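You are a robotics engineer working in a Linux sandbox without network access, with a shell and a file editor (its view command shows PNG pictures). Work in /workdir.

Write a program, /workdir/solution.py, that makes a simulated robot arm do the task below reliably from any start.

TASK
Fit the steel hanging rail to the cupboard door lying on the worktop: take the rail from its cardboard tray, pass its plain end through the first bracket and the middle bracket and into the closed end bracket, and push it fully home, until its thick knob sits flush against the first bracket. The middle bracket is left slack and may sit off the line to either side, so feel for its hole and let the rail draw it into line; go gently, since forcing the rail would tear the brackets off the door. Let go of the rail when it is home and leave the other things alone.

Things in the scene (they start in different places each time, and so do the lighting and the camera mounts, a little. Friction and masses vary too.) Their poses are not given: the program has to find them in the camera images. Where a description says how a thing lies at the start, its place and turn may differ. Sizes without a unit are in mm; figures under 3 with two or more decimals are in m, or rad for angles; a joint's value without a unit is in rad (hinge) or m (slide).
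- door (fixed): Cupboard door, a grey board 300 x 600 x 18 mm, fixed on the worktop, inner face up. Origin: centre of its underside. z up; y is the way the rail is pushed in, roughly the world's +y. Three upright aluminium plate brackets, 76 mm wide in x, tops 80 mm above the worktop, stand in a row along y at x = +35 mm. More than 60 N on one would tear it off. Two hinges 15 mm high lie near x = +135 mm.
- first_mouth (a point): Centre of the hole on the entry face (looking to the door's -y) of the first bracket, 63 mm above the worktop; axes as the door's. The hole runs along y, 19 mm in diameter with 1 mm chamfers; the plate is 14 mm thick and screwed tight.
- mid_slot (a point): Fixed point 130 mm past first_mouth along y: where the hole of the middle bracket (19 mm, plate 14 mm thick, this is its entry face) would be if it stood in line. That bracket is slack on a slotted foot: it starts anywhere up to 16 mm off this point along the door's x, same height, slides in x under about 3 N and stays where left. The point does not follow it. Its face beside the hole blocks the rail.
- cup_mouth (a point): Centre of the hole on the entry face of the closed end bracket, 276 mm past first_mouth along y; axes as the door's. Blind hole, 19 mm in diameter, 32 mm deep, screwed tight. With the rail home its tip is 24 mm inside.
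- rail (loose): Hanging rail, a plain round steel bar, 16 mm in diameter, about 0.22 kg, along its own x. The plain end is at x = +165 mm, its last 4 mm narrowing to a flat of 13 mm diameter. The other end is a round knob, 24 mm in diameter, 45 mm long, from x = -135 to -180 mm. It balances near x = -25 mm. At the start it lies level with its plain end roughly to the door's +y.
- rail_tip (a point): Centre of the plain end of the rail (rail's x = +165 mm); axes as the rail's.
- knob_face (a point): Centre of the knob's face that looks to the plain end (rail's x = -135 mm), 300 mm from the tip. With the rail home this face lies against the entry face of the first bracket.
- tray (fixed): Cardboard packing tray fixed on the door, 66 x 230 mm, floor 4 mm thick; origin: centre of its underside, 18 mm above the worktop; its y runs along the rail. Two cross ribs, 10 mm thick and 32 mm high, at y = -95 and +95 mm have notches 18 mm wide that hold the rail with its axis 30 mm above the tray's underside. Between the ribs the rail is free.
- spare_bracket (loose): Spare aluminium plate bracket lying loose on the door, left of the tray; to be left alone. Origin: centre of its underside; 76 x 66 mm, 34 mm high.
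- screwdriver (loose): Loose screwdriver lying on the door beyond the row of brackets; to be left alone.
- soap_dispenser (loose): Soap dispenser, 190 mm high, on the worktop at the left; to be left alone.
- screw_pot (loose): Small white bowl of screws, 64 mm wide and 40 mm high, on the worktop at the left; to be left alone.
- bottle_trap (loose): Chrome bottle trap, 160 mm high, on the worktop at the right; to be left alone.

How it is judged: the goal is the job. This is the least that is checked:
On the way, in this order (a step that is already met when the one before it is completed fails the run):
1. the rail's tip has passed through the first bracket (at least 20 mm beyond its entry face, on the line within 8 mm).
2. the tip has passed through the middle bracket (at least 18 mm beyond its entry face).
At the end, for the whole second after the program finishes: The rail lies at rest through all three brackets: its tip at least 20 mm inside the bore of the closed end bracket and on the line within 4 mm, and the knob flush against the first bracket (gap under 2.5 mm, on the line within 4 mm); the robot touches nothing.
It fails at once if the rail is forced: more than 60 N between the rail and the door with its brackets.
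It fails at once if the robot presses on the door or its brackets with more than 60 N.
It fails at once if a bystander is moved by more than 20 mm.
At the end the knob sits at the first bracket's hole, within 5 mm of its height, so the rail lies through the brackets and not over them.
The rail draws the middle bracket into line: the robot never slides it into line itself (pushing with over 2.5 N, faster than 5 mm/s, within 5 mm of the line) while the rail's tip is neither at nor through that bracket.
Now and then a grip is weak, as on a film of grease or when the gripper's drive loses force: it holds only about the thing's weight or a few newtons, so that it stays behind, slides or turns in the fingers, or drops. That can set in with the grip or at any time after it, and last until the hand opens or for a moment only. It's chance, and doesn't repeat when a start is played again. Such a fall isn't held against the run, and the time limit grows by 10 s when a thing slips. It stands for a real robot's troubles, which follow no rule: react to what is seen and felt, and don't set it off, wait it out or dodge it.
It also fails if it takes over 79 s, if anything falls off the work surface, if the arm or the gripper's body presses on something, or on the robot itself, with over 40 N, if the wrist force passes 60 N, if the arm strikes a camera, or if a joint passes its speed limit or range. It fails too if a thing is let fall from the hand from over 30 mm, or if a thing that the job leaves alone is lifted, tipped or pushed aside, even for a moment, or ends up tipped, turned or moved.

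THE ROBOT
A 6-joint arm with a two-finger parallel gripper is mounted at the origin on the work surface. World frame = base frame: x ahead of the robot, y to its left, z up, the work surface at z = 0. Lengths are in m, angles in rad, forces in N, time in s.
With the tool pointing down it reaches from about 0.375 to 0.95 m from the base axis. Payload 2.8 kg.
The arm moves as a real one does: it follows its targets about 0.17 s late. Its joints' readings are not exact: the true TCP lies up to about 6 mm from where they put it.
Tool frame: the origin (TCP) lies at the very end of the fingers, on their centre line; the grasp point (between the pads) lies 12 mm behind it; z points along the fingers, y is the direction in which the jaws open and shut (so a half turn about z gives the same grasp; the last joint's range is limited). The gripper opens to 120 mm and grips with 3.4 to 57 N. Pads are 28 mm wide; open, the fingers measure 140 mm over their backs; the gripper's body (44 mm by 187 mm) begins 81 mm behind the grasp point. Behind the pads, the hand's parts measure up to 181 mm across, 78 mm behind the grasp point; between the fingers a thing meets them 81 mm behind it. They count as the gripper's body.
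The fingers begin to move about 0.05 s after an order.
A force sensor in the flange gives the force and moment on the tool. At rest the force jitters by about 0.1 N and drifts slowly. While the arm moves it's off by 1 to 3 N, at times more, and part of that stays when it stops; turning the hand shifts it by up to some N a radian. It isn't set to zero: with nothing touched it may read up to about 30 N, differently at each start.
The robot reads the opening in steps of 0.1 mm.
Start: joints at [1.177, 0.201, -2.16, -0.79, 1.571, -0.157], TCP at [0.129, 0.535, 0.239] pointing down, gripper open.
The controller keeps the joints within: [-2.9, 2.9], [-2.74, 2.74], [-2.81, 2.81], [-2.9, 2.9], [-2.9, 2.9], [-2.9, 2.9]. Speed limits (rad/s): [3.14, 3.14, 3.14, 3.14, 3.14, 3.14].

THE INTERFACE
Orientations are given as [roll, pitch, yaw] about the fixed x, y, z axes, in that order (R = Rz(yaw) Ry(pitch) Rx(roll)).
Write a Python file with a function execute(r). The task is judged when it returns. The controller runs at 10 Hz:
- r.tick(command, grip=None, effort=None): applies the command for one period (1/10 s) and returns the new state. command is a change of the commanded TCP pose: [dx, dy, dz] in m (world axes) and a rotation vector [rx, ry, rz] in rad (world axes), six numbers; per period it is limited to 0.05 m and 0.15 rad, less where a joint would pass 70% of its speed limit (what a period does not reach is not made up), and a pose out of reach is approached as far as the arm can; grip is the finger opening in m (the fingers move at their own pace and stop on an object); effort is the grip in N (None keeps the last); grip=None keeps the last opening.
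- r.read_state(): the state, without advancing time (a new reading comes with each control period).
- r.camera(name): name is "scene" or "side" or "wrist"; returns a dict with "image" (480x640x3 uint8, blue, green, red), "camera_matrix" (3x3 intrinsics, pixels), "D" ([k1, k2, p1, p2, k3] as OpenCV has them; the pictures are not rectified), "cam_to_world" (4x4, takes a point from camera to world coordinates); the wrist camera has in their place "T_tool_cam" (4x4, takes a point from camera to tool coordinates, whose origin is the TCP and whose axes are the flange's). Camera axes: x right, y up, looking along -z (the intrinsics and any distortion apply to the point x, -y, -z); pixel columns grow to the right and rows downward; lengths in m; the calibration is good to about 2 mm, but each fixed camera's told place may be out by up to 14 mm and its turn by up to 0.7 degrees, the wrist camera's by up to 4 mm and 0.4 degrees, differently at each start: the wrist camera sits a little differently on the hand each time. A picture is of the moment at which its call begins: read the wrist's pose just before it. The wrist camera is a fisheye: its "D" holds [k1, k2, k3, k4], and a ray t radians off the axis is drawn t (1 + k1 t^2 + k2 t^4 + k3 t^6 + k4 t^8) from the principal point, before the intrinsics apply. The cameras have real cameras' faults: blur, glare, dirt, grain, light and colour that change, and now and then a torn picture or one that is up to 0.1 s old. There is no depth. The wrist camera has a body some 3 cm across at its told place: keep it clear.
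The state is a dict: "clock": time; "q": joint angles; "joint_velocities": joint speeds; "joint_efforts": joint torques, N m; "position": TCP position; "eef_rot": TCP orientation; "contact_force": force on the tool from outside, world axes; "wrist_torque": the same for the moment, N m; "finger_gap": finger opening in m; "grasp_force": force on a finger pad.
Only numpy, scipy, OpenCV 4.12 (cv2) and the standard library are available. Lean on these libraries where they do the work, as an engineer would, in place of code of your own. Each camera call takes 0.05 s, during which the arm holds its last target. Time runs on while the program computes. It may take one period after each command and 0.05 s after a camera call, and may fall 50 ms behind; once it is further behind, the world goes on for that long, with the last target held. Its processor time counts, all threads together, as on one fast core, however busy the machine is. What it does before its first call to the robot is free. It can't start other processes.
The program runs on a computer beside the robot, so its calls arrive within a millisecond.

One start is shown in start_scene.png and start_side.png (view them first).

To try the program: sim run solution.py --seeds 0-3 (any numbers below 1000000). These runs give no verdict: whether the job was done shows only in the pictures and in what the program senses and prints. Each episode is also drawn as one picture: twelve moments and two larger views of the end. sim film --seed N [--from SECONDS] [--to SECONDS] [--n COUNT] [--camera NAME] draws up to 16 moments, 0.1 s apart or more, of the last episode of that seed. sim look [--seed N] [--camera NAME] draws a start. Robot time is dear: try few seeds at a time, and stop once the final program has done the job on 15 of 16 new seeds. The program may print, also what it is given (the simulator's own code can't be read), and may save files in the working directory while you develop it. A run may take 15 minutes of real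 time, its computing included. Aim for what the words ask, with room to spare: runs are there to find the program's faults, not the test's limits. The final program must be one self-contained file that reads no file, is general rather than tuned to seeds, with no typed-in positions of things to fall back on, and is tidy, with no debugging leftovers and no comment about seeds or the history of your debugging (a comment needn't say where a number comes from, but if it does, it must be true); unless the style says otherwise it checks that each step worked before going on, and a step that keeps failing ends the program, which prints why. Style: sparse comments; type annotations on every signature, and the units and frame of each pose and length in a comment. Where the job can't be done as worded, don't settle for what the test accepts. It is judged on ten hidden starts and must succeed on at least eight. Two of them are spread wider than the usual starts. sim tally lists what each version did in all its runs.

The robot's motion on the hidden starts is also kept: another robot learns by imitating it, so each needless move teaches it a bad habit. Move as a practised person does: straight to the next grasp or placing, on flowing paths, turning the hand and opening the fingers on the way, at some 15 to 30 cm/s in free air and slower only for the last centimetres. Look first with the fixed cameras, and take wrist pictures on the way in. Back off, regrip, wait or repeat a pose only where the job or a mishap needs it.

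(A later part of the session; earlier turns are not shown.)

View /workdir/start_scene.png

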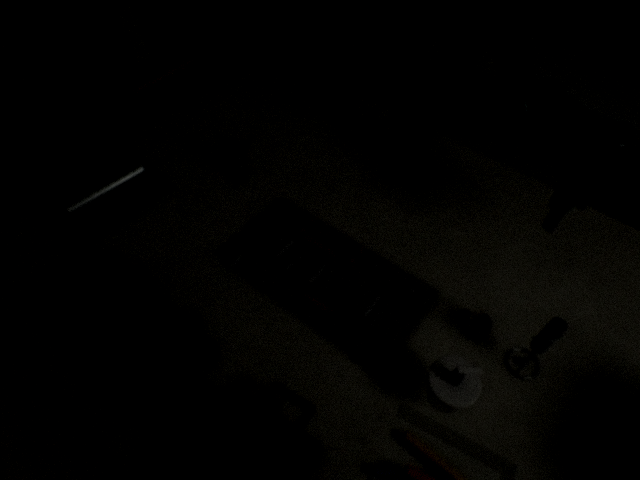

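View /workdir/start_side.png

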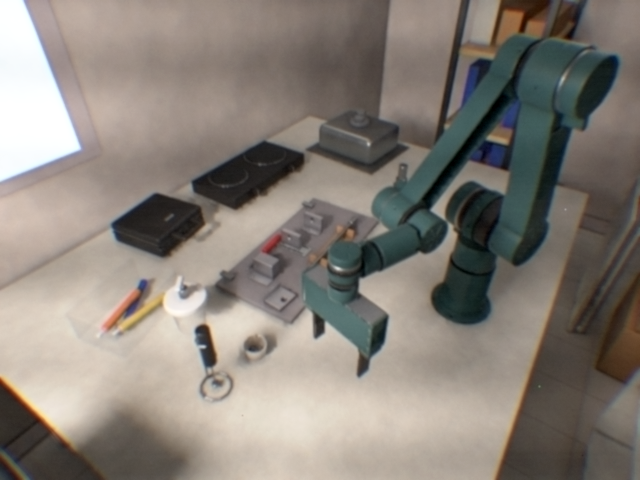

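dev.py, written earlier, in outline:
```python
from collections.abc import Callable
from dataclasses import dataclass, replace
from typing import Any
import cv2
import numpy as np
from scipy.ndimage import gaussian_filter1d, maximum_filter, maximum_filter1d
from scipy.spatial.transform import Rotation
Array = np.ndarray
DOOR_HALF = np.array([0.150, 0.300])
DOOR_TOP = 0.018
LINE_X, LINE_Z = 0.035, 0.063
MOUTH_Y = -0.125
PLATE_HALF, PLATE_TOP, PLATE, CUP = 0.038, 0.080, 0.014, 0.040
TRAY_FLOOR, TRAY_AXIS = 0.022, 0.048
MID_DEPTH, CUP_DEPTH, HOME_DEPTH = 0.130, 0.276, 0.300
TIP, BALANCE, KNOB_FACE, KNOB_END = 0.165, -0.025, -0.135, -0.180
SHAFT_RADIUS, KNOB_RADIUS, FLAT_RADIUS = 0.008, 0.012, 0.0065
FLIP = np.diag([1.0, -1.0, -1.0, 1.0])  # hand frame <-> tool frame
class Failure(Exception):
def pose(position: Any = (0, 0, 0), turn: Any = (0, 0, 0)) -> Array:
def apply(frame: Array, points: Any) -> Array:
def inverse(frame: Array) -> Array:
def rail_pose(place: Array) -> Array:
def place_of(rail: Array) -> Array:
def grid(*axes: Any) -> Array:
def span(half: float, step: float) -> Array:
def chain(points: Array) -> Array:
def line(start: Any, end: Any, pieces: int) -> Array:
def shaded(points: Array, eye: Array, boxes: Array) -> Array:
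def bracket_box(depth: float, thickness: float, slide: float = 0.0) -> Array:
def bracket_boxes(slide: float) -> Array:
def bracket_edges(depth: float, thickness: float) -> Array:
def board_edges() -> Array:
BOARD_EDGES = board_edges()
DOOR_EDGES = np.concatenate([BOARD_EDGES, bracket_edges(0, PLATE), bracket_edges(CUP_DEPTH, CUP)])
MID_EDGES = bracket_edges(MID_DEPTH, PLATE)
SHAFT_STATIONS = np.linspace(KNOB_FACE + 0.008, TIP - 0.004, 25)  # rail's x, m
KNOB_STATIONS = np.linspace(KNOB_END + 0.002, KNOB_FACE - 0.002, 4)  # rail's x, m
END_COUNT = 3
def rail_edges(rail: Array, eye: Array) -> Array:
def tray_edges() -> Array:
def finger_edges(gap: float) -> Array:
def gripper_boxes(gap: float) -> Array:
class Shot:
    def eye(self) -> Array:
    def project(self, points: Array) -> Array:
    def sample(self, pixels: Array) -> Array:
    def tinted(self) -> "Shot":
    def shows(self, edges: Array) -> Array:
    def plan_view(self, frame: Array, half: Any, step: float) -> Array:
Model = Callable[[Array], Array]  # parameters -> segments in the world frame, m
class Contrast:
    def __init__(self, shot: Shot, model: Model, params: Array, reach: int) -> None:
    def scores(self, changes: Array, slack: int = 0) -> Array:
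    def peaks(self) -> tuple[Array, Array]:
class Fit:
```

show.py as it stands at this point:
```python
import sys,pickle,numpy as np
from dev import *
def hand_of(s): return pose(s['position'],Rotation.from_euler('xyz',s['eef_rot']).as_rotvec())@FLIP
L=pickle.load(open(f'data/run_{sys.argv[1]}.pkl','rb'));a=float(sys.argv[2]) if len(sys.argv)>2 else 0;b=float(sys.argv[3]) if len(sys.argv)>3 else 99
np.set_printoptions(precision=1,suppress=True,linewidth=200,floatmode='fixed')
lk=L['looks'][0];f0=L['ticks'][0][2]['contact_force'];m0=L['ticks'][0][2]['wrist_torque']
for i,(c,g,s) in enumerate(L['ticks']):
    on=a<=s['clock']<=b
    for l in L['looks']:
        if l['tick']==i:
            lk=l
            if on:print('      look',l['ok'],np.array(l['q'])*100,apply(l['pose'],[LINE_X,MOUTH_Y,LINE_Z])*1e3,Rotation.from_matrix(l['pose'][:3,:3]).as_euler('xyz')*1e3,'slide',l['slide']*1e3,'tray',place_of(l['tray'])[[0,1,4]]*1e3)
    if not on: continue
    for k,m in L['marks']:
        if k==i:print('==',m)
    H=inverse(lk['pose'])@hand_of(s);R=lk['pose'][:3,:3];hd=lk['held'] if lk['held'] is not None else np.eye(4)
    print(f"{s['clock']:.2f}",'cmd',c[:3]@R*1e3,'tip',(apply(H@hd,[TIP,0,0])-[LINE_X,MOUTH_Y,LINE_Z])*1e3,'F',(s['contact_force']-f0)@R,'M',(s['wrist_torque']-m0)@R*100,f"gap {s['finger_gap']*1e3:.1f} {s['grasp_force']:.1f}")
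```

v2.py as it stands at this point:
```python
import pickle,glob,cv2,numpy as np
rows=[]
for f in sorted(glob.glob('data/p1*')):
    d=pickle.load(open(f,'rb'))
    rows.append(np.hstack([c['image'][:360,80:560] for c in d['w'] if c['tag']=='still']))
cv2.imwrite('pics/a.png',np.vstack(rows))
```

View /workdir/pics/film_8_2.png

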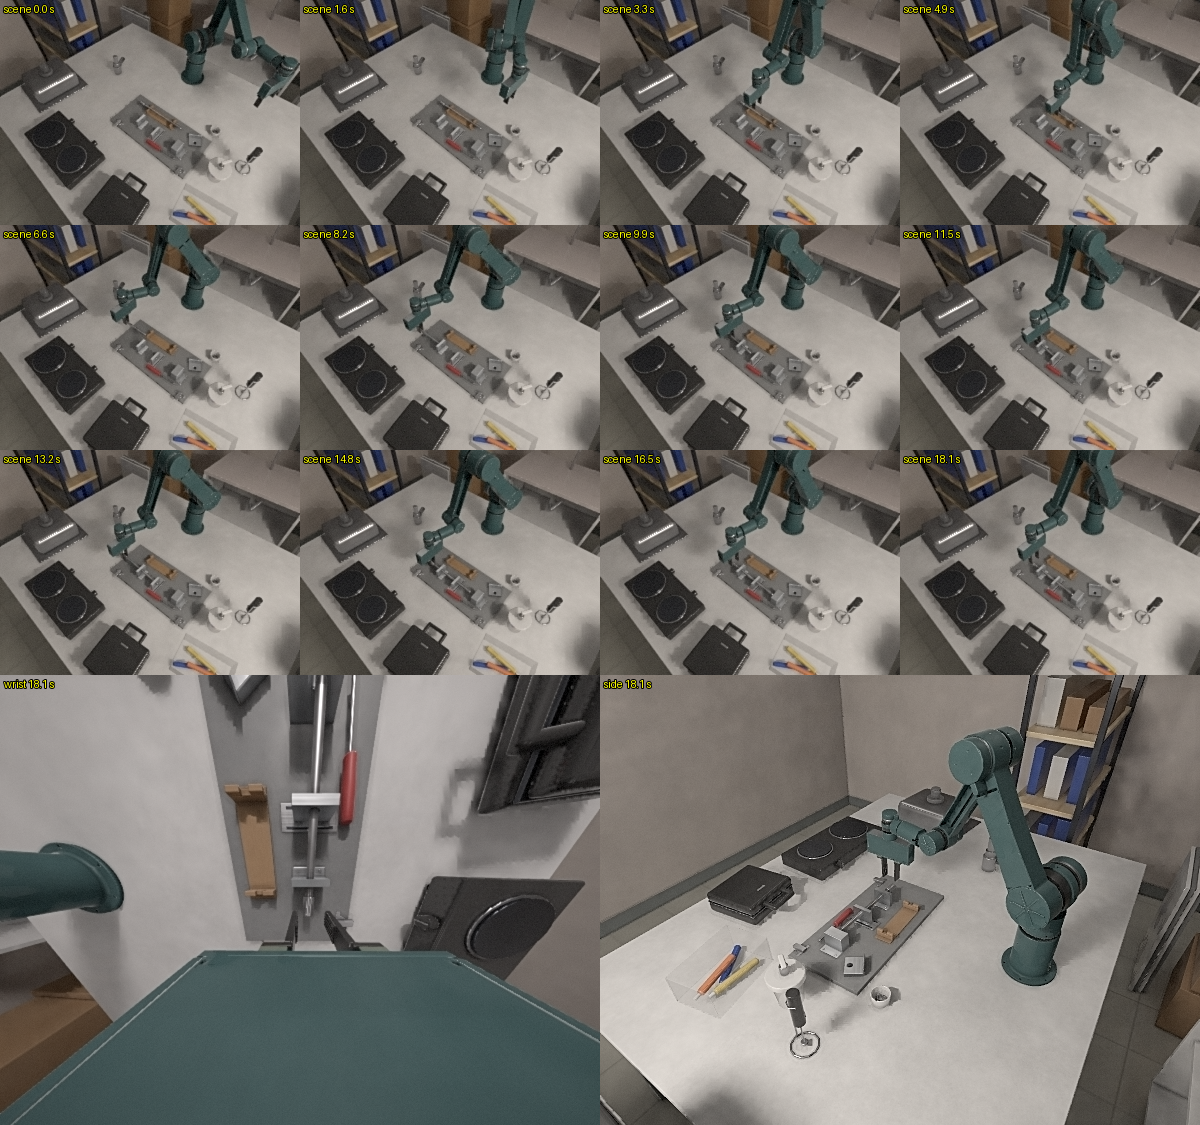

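```bash
cd /workdir; python3 show.py 10712 12.6 18.3; cat > ov.py <<'E'
import sys,pickle,numpy as np
from dev import *
def shot_of(L,l):
    c=L['pics'][l['pic']];return Shot(c['image'].astype(np.float32),c['camera_matrix'],c['D'],l['camera'],l['hand'],l['gap'],l['v'])
if __name__=='__main__':
  L=pickle.load(open(f'data/run_{sys.argv[1]}.pkl','rb'));ts=[float(x) for x in sys.argv[2:]];ims=[];k=3
  for t in ts:
    l=min(L['looks'],key=lambda l:abs(L['pics'][l['pic']]['s']['clock']-t));sh=shot_of(L,l)
    im=cv2.resize(sh.image[20:320,270:400].astype(np.uint8),None,fx=k,fy=k,interpolation=cv2.INTER_CUBIC)
    if l['held'] is not None:
      for u in sh.project(rail_edges(sh.hand@l['held'],sh.eye)).mean(1):cv2.circle(im,tuple(((u-[270,20]+.5)*k*8-4).astype(int)),6,(0,0,255),-1,cv2.LINE_AA,3)
    cv2.putText(im,f"{L['pics'][l['pic']]['s']['clock']:.2f}",(5,20),0,.7,(0,255,255),2);ims.append(im)
  n=6;ims+=[ims[0]*0]*(-len(ims)%n)
  cv2.imwrite('pics/a.png',np.vstack([np.hstack(ims[i:i+n]) for i in range(0,len(ims),n)]))
E
python3 ov.py 10694 5 6 7.5 8.2 9.5 10.6 11.3 12.8 13.25 14.3 15.35 15.9
```

View /workdir/pics/a.png

```text
      look True [74.9 82.9  0.6] [685.1 -99.6  58.6] [ -2.6  10.3 144.5] slide -12.5 tray [ -84.4  -25.6 1534.7]
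12.65 cmd [  1.8 -22.2  -1.1] tip [-11.0 136.5   1.4] F [-0.7 -0.7  0.3] M [ 0.4  4.5 -0.4] gap 46.0 0.0
12.75 cmd [  1.9 -22.1  -1.0] tip [-10.4 121.1  -0.8] F [ 0.1  0.0 -0.6] M [4.9 1.3 0.2] gap 46.0 0.0
12.85 cmd [  1.8 -20.0  -0.7] tip [-8.3 99.6 -2.0] F [-0.5 -0.5 -1.1] M [-1.6  0.0  0.5] gap 46.0 0.0
      look True [59.8 83.5  0.4] [685.0 -99.6  58.5] [ -3.2  10.4 144.2] slide -12.25 tray [ -84.4  -25.6 1534.7]
13.00 cmd [  1.4 -15.7  -0.5] tip [-6.2 72.3 -3.1] F [-0.9 -0.3 -0.3] M [-7.3  4.4  1.3] gap 46.0 0.0
13.10 cmd [  1.2 -12.1  -0.3] tip [-5.2 60.5 -3.8] F [-0.4  0.2 -0.3] M [ 2.0  0.3 -0.2] gap 46.0 0.0
13.20 cmd [ 0.8 -7.4  0.0] tip [-4.0 47.1 -4.1] F [-0.4  0.0 -0.2] M [-4.5  0.6 -0.3] gap 46.0 0.0
      look True [74.4 83.3  0.0] [684.7 -99.7  58.0] [ -2.8  10.5 144.0] slide -12.25 tray [ -84.4  -25.6 1534.7]
13.35 cmd [ 0.1 -3.7 -0.4] tip [-2.6 34.9 -4.0] F [-0.4 -0.7  0.3] M [-3.6  0.3 -0.9] gap 46.0 0.0
      look True [74.0 84.0 -0.9] [684.6 -99.7  58.1] [ -2.5  10.7 144.0] slide -12.25 tray [ -84.4  -25.6 1534.7]
13.50 cmd [ 0.1 -0.5  0.3] tip [-2.3 30.2 -4.4] F [ 0.3  0.4 -0.3] M [-2.4  0.1 -0.6] gap 46.0 0.0
== close
13.60 cmd [0.0 0.0 0.0] tip [-2.2 29.1 -4.3] F [ 0.0  0.2 -1.1] M [-1.4 -1.3  0.2] gap 39.8 0.0
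13.70 cmd [0.0 0.0 0.0] tip [-2.2 28.6 -4.1] F [-0.3  0.8  0.1] M [9.4 9.2 3.0] gap 23.0 35.0
13.80 cmd [0.0 0.0 0.0] tip [-2.2 28.6 -4.1] F [-1.0  1.0  0.3] M [13.3 11.6  2.8] gap 23.0 35.0
      look True [76.6 84.8 -0.1] [684.3 -98.5  58.2] [ -2.3  10.8 144.0] slide -12.25 tray [ -84.4  -25.6 1534.7]
== push
13.95 cmd [-0.4  4.0  0.5] tip [-14.2 163.1   1.7] F [-0.5  1.5  0.3] M [17.8 10.0  2.5] gap 23.0 35.0
14.05 cmd [-1.0  5.1  0.4] tip [-14.2 163.1   1.7] F [-0.5  1.3  0.4] M [14.5 10.6  4.2] gap 23.0 35.0
14.15 cmd [-1.9  6.7  0.6] tip [-13.3 164.3   0.6] F [ 1.6 -2.7  2.4] M [-56.8 -53.8   4.2] gap 23.0 35.0
      look True [77.7 83.4  0.1] [684.3 -98.5  58.3] [ -2.3  10.8 144.0] slide -12.25 tray [ -84.4  -25.6 1534.7]
14.30 cmd [-2.5  7.0  0.6] tip [-12.5 174.7   0.8] F [ 2.3 -2.4  1.3] M [-44.6 -34.6  12.6] gap 23.0 35.0
14.40 cmd [-2.4  8.1  1.1] tip [-11.1 181.7   1.1] F [ 0.6 -3.8  0.5] M [-48.6 -17.3  26.2] gap 23.0 35.0
14.50 cmd [-2.1  7.6  0.9] tip [ -9.2 190.4   0.9] F [-0.2 -1.5 -0.2] M [-34.8  -2.3  37.8] gap 23.0 35.1
      look True [75.7 84.1  0.3] [684.5 -98.4  58.4] [ -2.5  10.8 143.9] slide -12.0 tray [ -84.4  -25.6 1534.7]
14.65 cmd [-1.7  7.5  0.8] tip [ -6.4 201.5   0.3] F [-1.3 -2.4 -1.2] M [-26.9  18.2  51.5] gap 23.0 35.1
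14.75 cmd [-1.2  7.7  0.5] tip [ -4.0 206.6  -0.3] F [-2.3 -1.0 -1.2] M [-28.9  41.9  63.5] gap 23.0 35.2
14.85 cmd [-0.3  7.6  0.1] tip [ -2.2 214.3  -0.5] F [-3.7 -2.6 -0.5] M [-20.3  54.0  69.7] gap 23.0 35.3
      look True [69.6 83.2 -0.4] [684.5 -98.5  58.4] [ -2.4  10.8 143.8] slide -12.0 tray [ -84.4  -25.6 1534.7]
15.00 cmd [-0.2  8.0  0.1] tip [ -0.4 224.2  -0.4] F [-3.6 -1.4 -2.0] M [-18.1  62.7  71.8] gap 23.0 35.3
15.10 cmd [-0.2  8.1 -0.1] tip [  0.5 229.4  -0.3] F [-3.3 -2.5 -0.5] M [-27.0  62.0  68.8] gap 23.0 35.3
15.20 cmd [-0.1  7.8 -0.2] tip [  0.8 237.2  -0.2] F [-3.1 -1.7 -0.4] M [-21.2  61.7  64.6] gap 23.0 35.2
      look True [71.7 85.7 -0.4] [684.5 -98.5  58.5] [ -2.4  10.8 143.9] slide -12.25 tray [ -84.4  -25.6 1534.7]
15.35 cmd [-0.1  7.9 -0.2] tip [  0.7 247.6  -0.3] F [-2.8 -1.1 -1.9] M [-19.0  59.9  62.0] gap 23.0 35.2
15.45 cmd [-0.1  7.8 -0.2] tip [  1.0 253.0  -0.4] F [-3.7 -2.2 -1.2] M [-28.6  60.3  59.5] gap 23.0 35.2
15.55 cmd [0.0 5.7 0.0] tip [  0.8 260.5  -0.4] F [-2.3 -1.5 -2.2] M [-20.3  59.1  57.0] gap 23.0 35.2
      look True [70.9 85.8  2.1] [684.6 -98.3  58.6] [ -2.1  10.8 144.1] slide -3.2500000000000004 tray [ -84.4  -25.6 1534.7]
15.70 cmd [ 0.0  3.5 -0.1] tip [  0.5 268.9  -0.6] F [-1.3 -1.7 -1.4] M [-18.0  56.2  53.2] gap 23.0 35.2
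15.80 cmd [-0.1  2.4 -0.1] tip [  0.5 271.7  -0.6] F [-2.2 -2.1 -1.0] M [-24.6  57.1  52.5] gap 23.0 35.2
15.90 cmd [-0.1  2.1 -0.2] tip [  0.4 274.5  -0.7] F [-3.6 -1.5 -1.3] M [-21.1  57.1  50.2] gap 23.0 35.1
      look True [65.0 85.8 -3.0] [684.7 -98.9  58.7] [ -2.2  10.6 144.4] slide -3.2500000000000004 tray [ -84.4  -25.6 1534.7]
16.05 cmd [ 0.0  1.6 -0.0] tip [  0.3 278.1  -0.8] F [-2.9 -2.0 -1.8] M [-22.7  55.4  46.5] gap 23.0 35.1
16.15 cmd [-0.0  2.2 -0.1] tip [  0.4 279.4  -0.7] F [-2.9 -2.0 -1.6] M [-25.9  53.8  43.5] gap 23.0 35.1
16.25 cmd [ 0.0  2.1 -0.0] tip [  0.5 281.3  -0.5] F [-2.6 -2.1 -0.6] M [-30.2  48.0  32.9] gap 23.0 35.1
      look True [67.5 85.8 -2.0] [684.8 -99.3  58.8] [ -2.3  10.3 144.3] slide -2.75 tray [ -84.4  -25.6 1534.7]
16.40 cmd [0.0 1.6 0.1] tip [  0.3 284.9  -0.3] F [-2.8 -2.0 -1.4] M [-22.4  41.5  24.1] gap 23.0 35.0
16.50 cmd [-0.0  1.9  0.0] tip [  0.2 286.0  -0.3] F [-2.7 -2.0 -1.5] M [-27.4  42.1  21.5] gap 23.0 35.0
16.60 cmd [-0.0  1.9  0.0] tip [  0.1 287.8  -0.3] F [-2.7 -1.0 -2.4] M [-24.2  39.5  19.5] gap 23.0 35.0
      look True [68.8 85.2 -1.6] [684.8 -99.5  58.8] [ -2.3  10.3 144.3] slide -2.75 tray [ -84.4  -25.6 1534.7]
16.75 cmd [0.0 1.6 0.1] tip [ -0.1 290.6  -0.3] F [-2.4 -2.1 -2.1] M [-25.9  40.0  16.2] gap 23.0 35.0
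16.85 cmd [-0.0  1.9  0.0] tip [ -0.1 291.8  -0.3] F [-2.4 -1.8 -2.6] M [-26.7  40.8  17.3] gap 23.0 35.0
16.95 cmd [-0.0  1.9  0.0] tip [ -0.1 293.7  -0.3] F [-2.7 -0.8 -1.4] M [-26.5  39.9  16.3] gap 23.0 35.0
      look True [74.9 83.4 -1.2] [684.9 -99.6  58.8] [ -2.3  10.2 144.3] slide -2.5 tray [ -84.4  -25.6 1534.7]
17.10 cmd [0.0 1.8 0.0] tip [ -0.2 296.4  -0.3] F [-1.7 -1.3 -1.5] M [-24.5  39.3  15.9] gap 23.0 35.0
17.20 cmd [-0.0  2.0  0.0] tip [ -0.1 297.7  -0.3] F [-1.3 -0.9 -1.4] M [-26.3  39.0  14.5] gap 23.0 35.0
17.30 cmd [-0.0  1.9  0.0] tip [ -0.1 299.6  -0.3] F [-1.5 -1.6 -1.7] M [-24.8  38.1  15.7] gap 23.0 35.0
      look True [73.7 84.4 -1.2] [684.9 -99.7  58.9] [ -2.2  10.2 144.3] slide -2.5 tray [ -84.4  -25.6 1534.7]
17.45 cmd [-0.0  1.8  0.1] tip [ -0.2 302.0  -0.8] F [-2.0 -1.4 -1.8] M [-23.2  38.8  14.5] gap 23.0 35.0
17.55 cmd [ 0.0  2.1 -0.0] tip [ -0.1 302.4  -1.5] F [-1.7 -3.7 -2.5] M [-63.1  30.2  13.8] gap 23.0 35.0
17.65 cmd [-0.0  0.5 -0.0] tip [  0.1 302.5  -2.3] F [-0.6 -7.6 -3.1] M [-134.5   21.6   11.5] gap 23.0 35.0
17.75 cmd [-0.4 -4.6  0.5] tip [  0.2 302.5  -2.7] F [-0.6 -8.6 -3.2] M [-156.6   19.9   12.6] gap 23.0 35.0
== open
17.85 cmd [0.0 0.0 0.0] tip [  0.9 304.8  -0.6] F [-1.6 -1.0 -0.0] M [-23.3  13.4  -0.5] gap 29.1 0.0
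17.95 cmd [0.0 0.0 0.0] tip [  0.8 304.2  -0.2] F [-1.0 -2.0 -0.2] M [-16.7   7.6  -0.8] gap 43.6 0.0
      look True [67.1 83.8  0.1] [ 685.0 -100.0   58.8] [ -2.4  10.2 144.3] slide -2.5 tray [ -84.4  -25.6 1534.7]
18.10 cmd [-0.3 -0.5  5.3] tip [ -0.1 305.2   0.4] F [-1.2 -0.7 -0.2] M [-2.6  0.1 -0.1] gap 45.9 0.0
18.20 cmd [-0.4 -0.6 10.8] tip [ -0.3 304.8   3.5] F [ 0.8 -1.2 -0.7] M [ 3.9 -2.6 -0.7] gap 46.0 0.0
18.30 cmd [-0.4 -0.4 16.1] tip [ -0.2 303.0  11.7] F [ 1.2  0.9 -1.0] M [-0.8 -0.8 -0.1] gap 46.0 0.0
```

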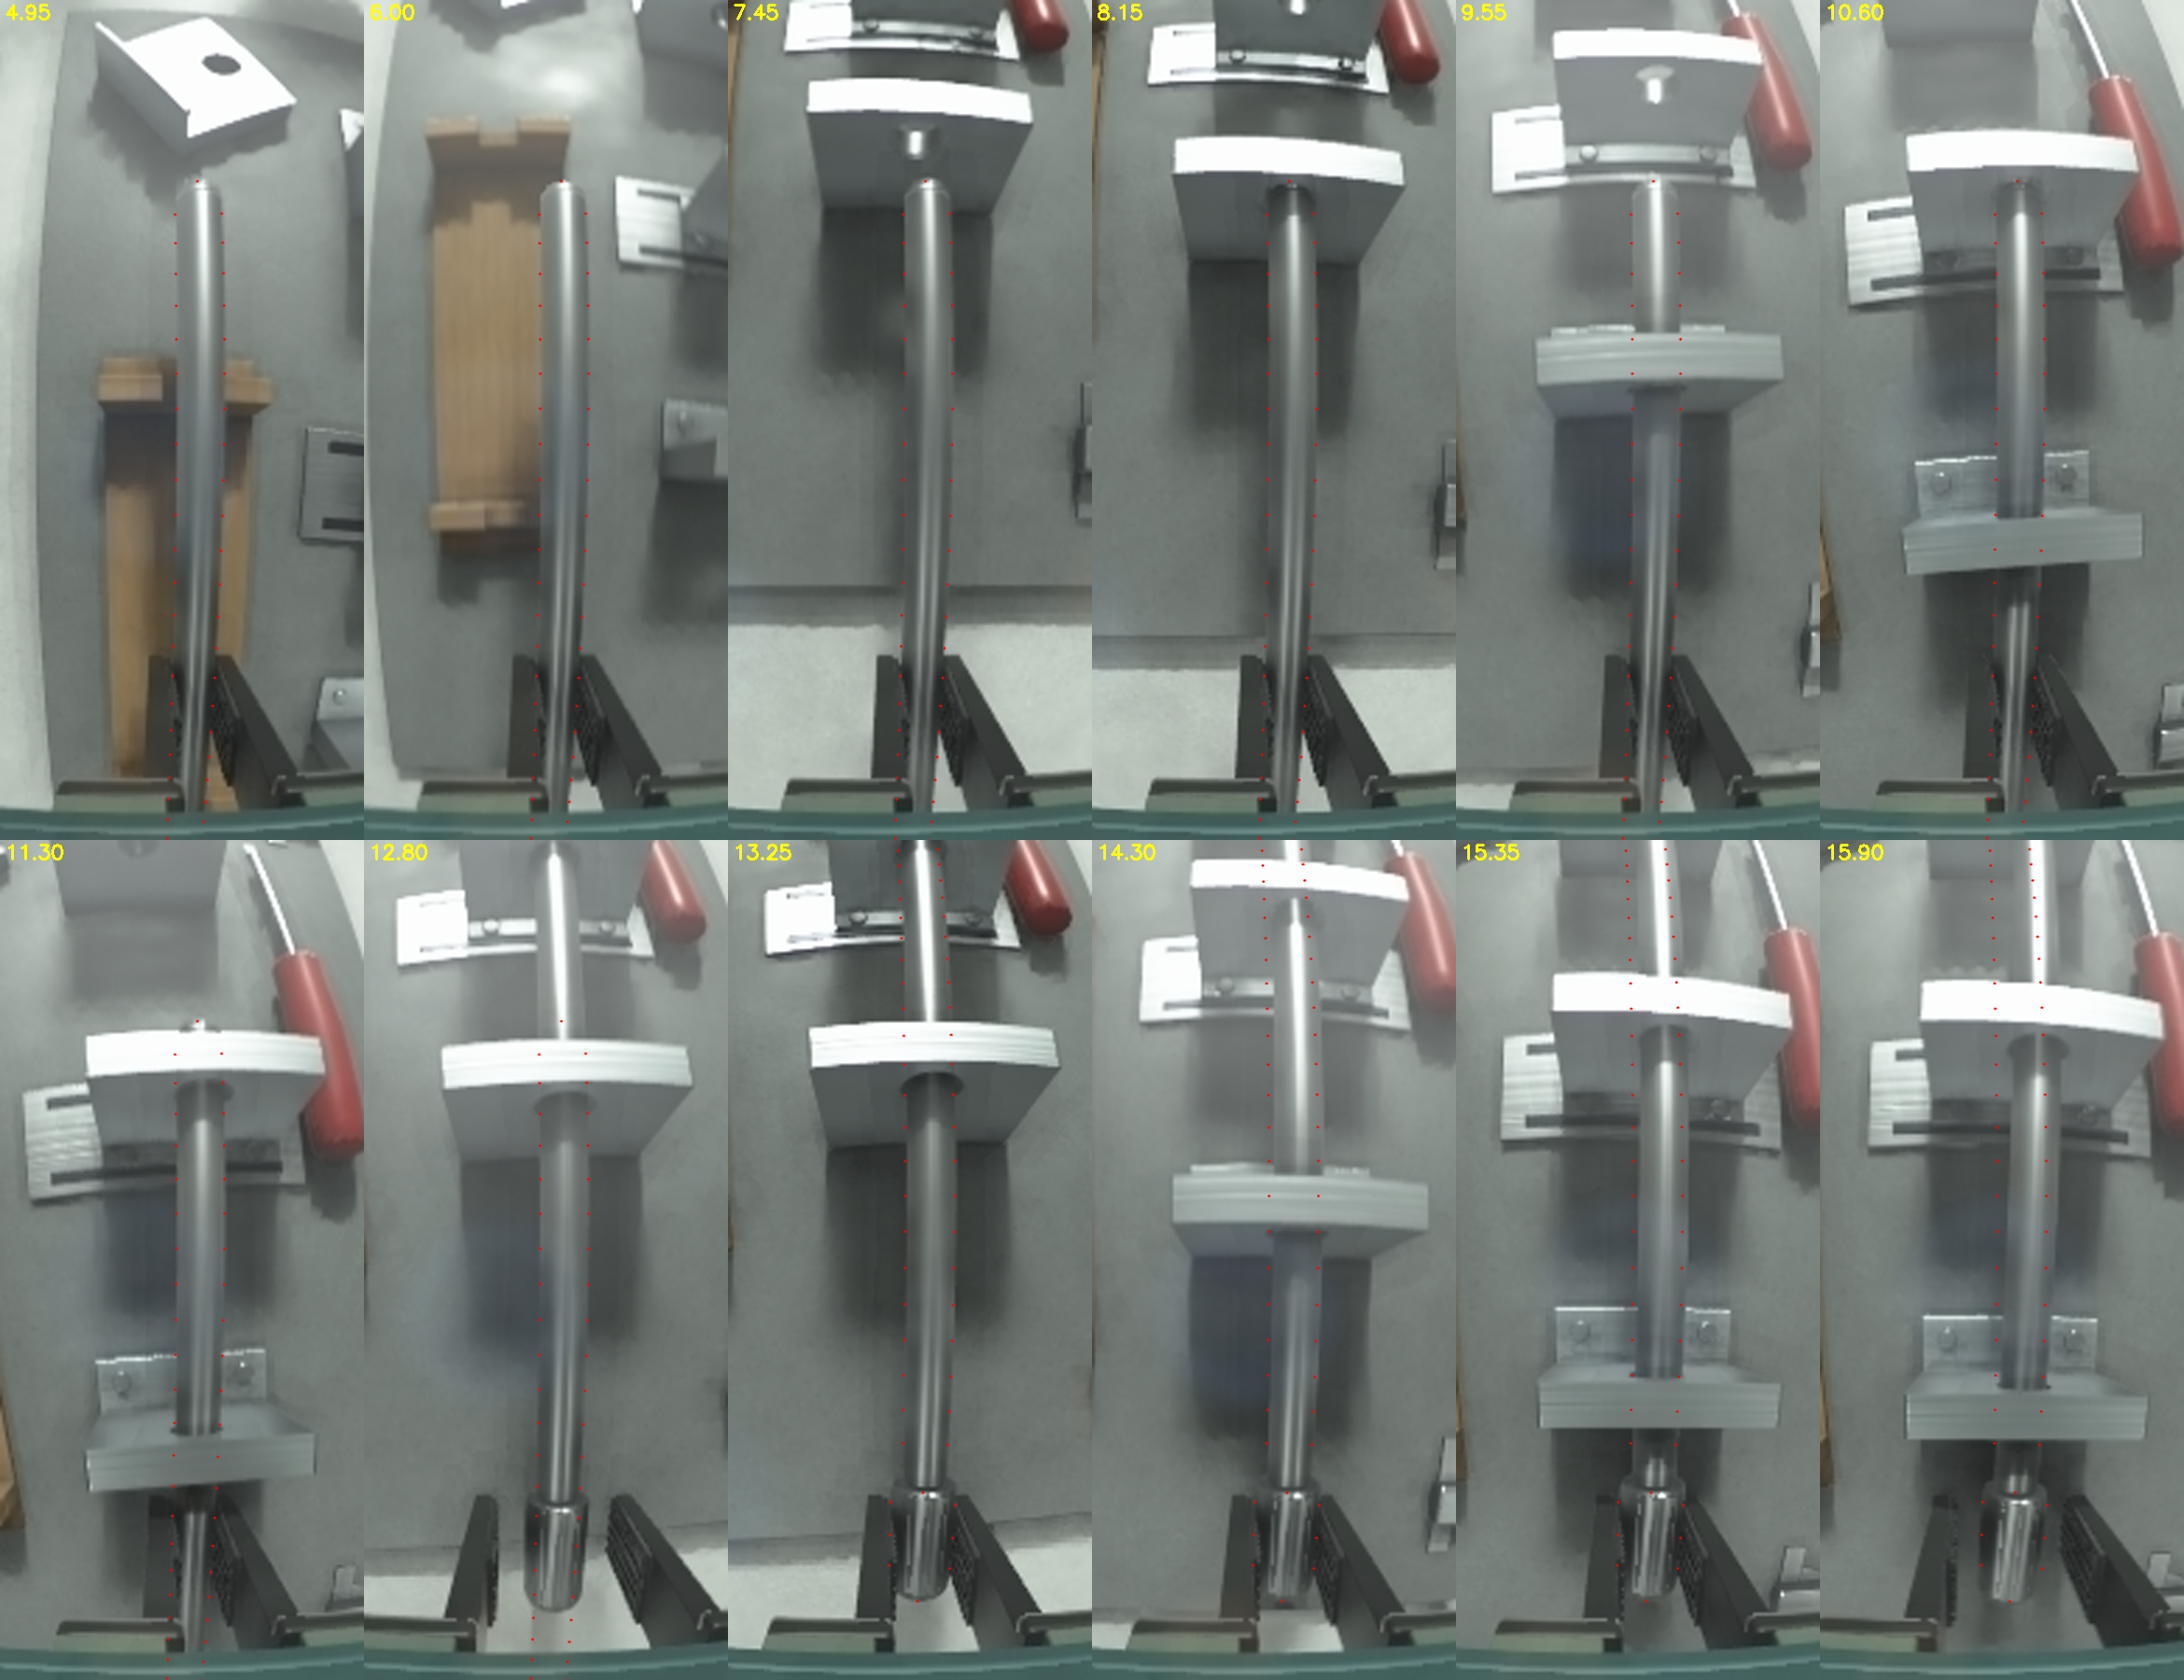

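```bash
cd /workdir; cat > tipc.py <<'E'
import sys,pickle,numpy as np
from ov import *
out=[]
for k in sys.argv[1:]:
  L=pickle.load(open(f'data/run_{k}.pkl','rb'));cols=[]
  for l in L['looks']:
    if l['held'] is None or l['gap']>.03 or np.allclose(l['held'],np.eye(4)):continue
    sh=shot_of(L,l);R=sh.hand@l['held'];e=apply(inverse(R),sh.eye);up=np.r_[0,e[1:]]/np.hypot(*e[1:]);ac=np.array([0,-up[2],up[1]])
    x=np.arange(.21,-.2,-.001)[:,None,None];t=np.arange(-.018,.0181,.001)[None,:,None]
    cols.append(sh.sample(sh.project(apply(R,x*[1,0,0]+t*ac+up*.005))))
  out.append(np.hstack(cols))
w=max(o.shape[1] for o in out)
cv2.imwrite('pics/a.png',cv2.resize(np.vstack([np.pad(o,((0,0),(0,w-o.shape[1]),(0,0))) for o in out]),None,fx=1.6,fy=1.6))
E
python3 tipc.py 10694 10712
```

View /workdir/pics/a.png

```text
[ WARN:0@0.442] global loadsave.cpp:1063 imwrite_ Unsupported depth image for selected encoder is fallbacked to CV_8U.
```

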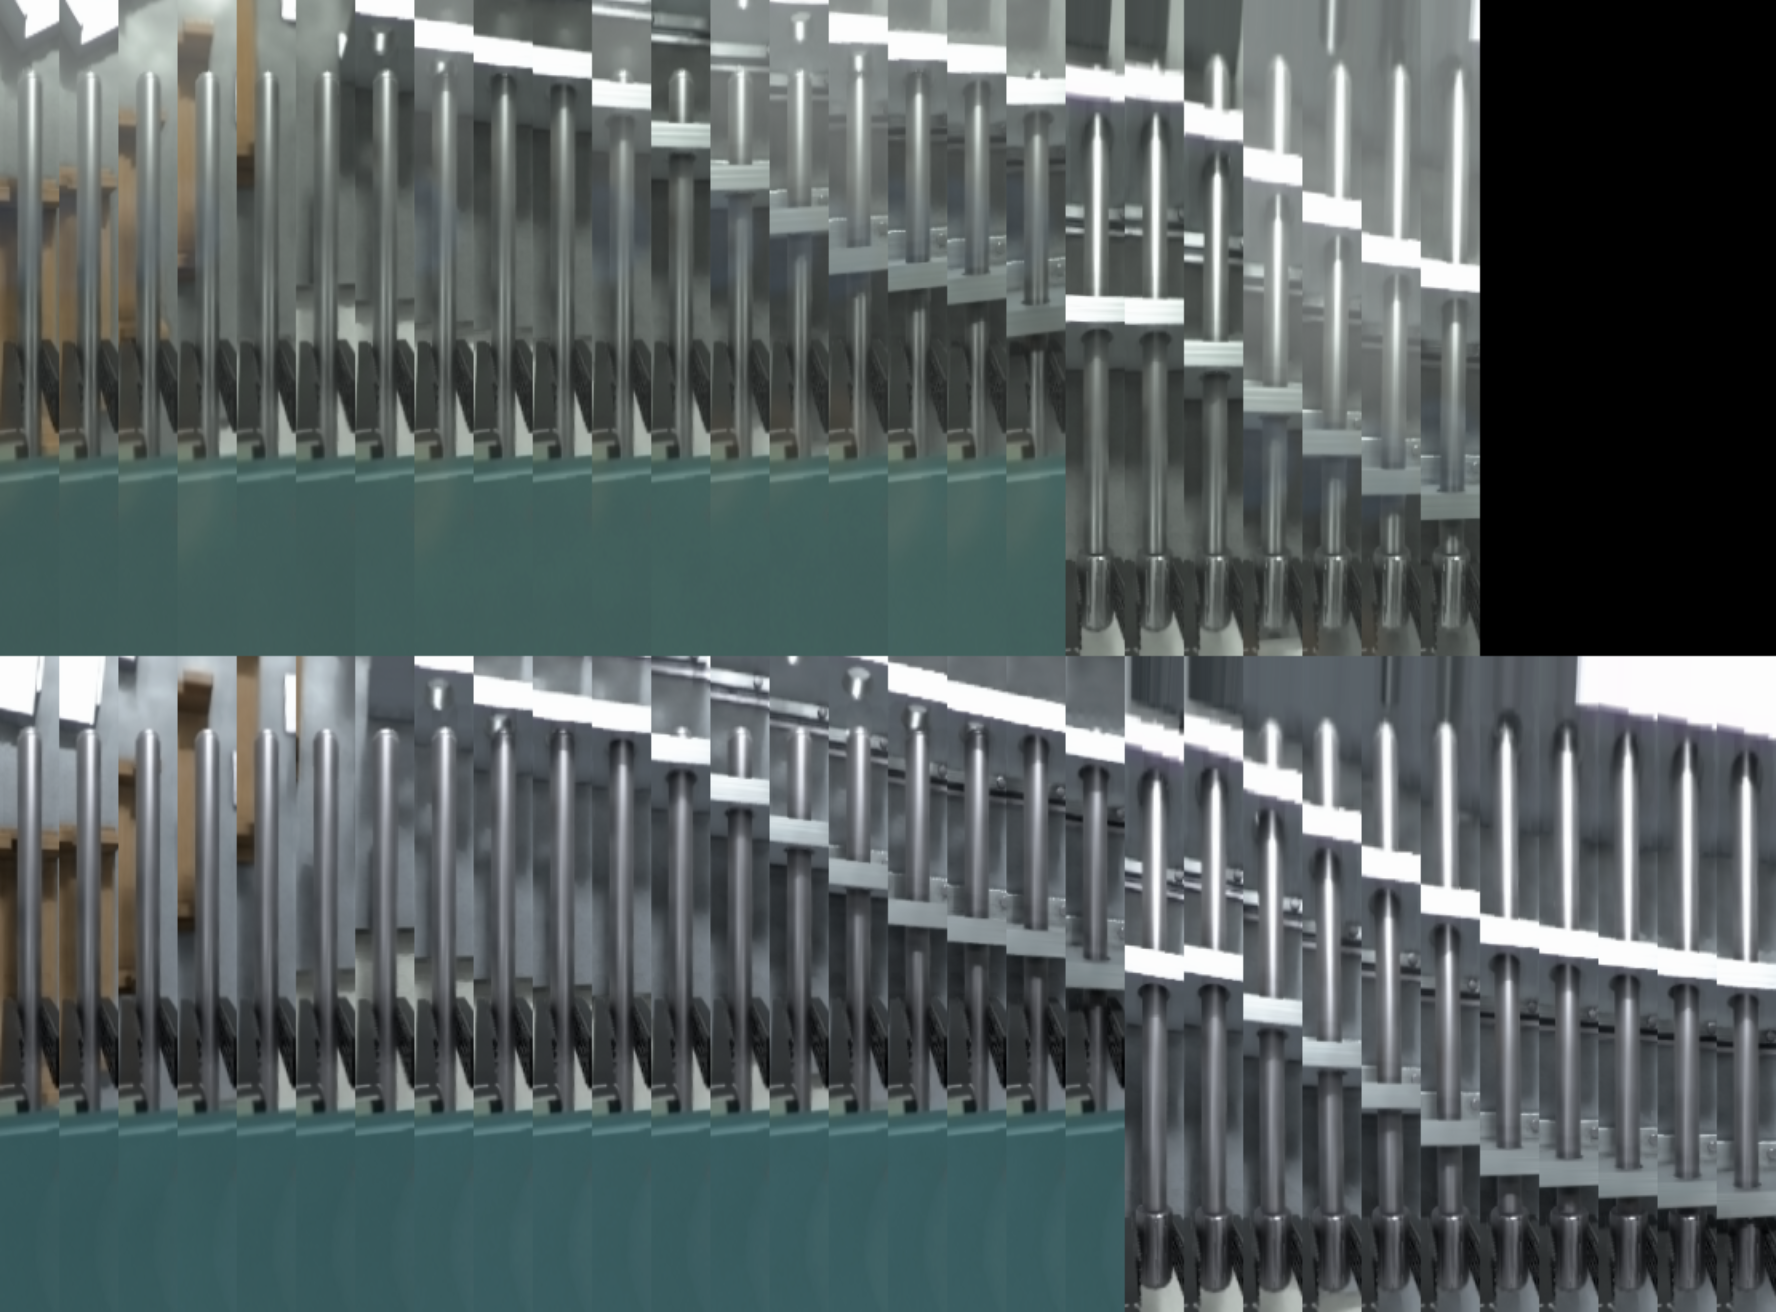

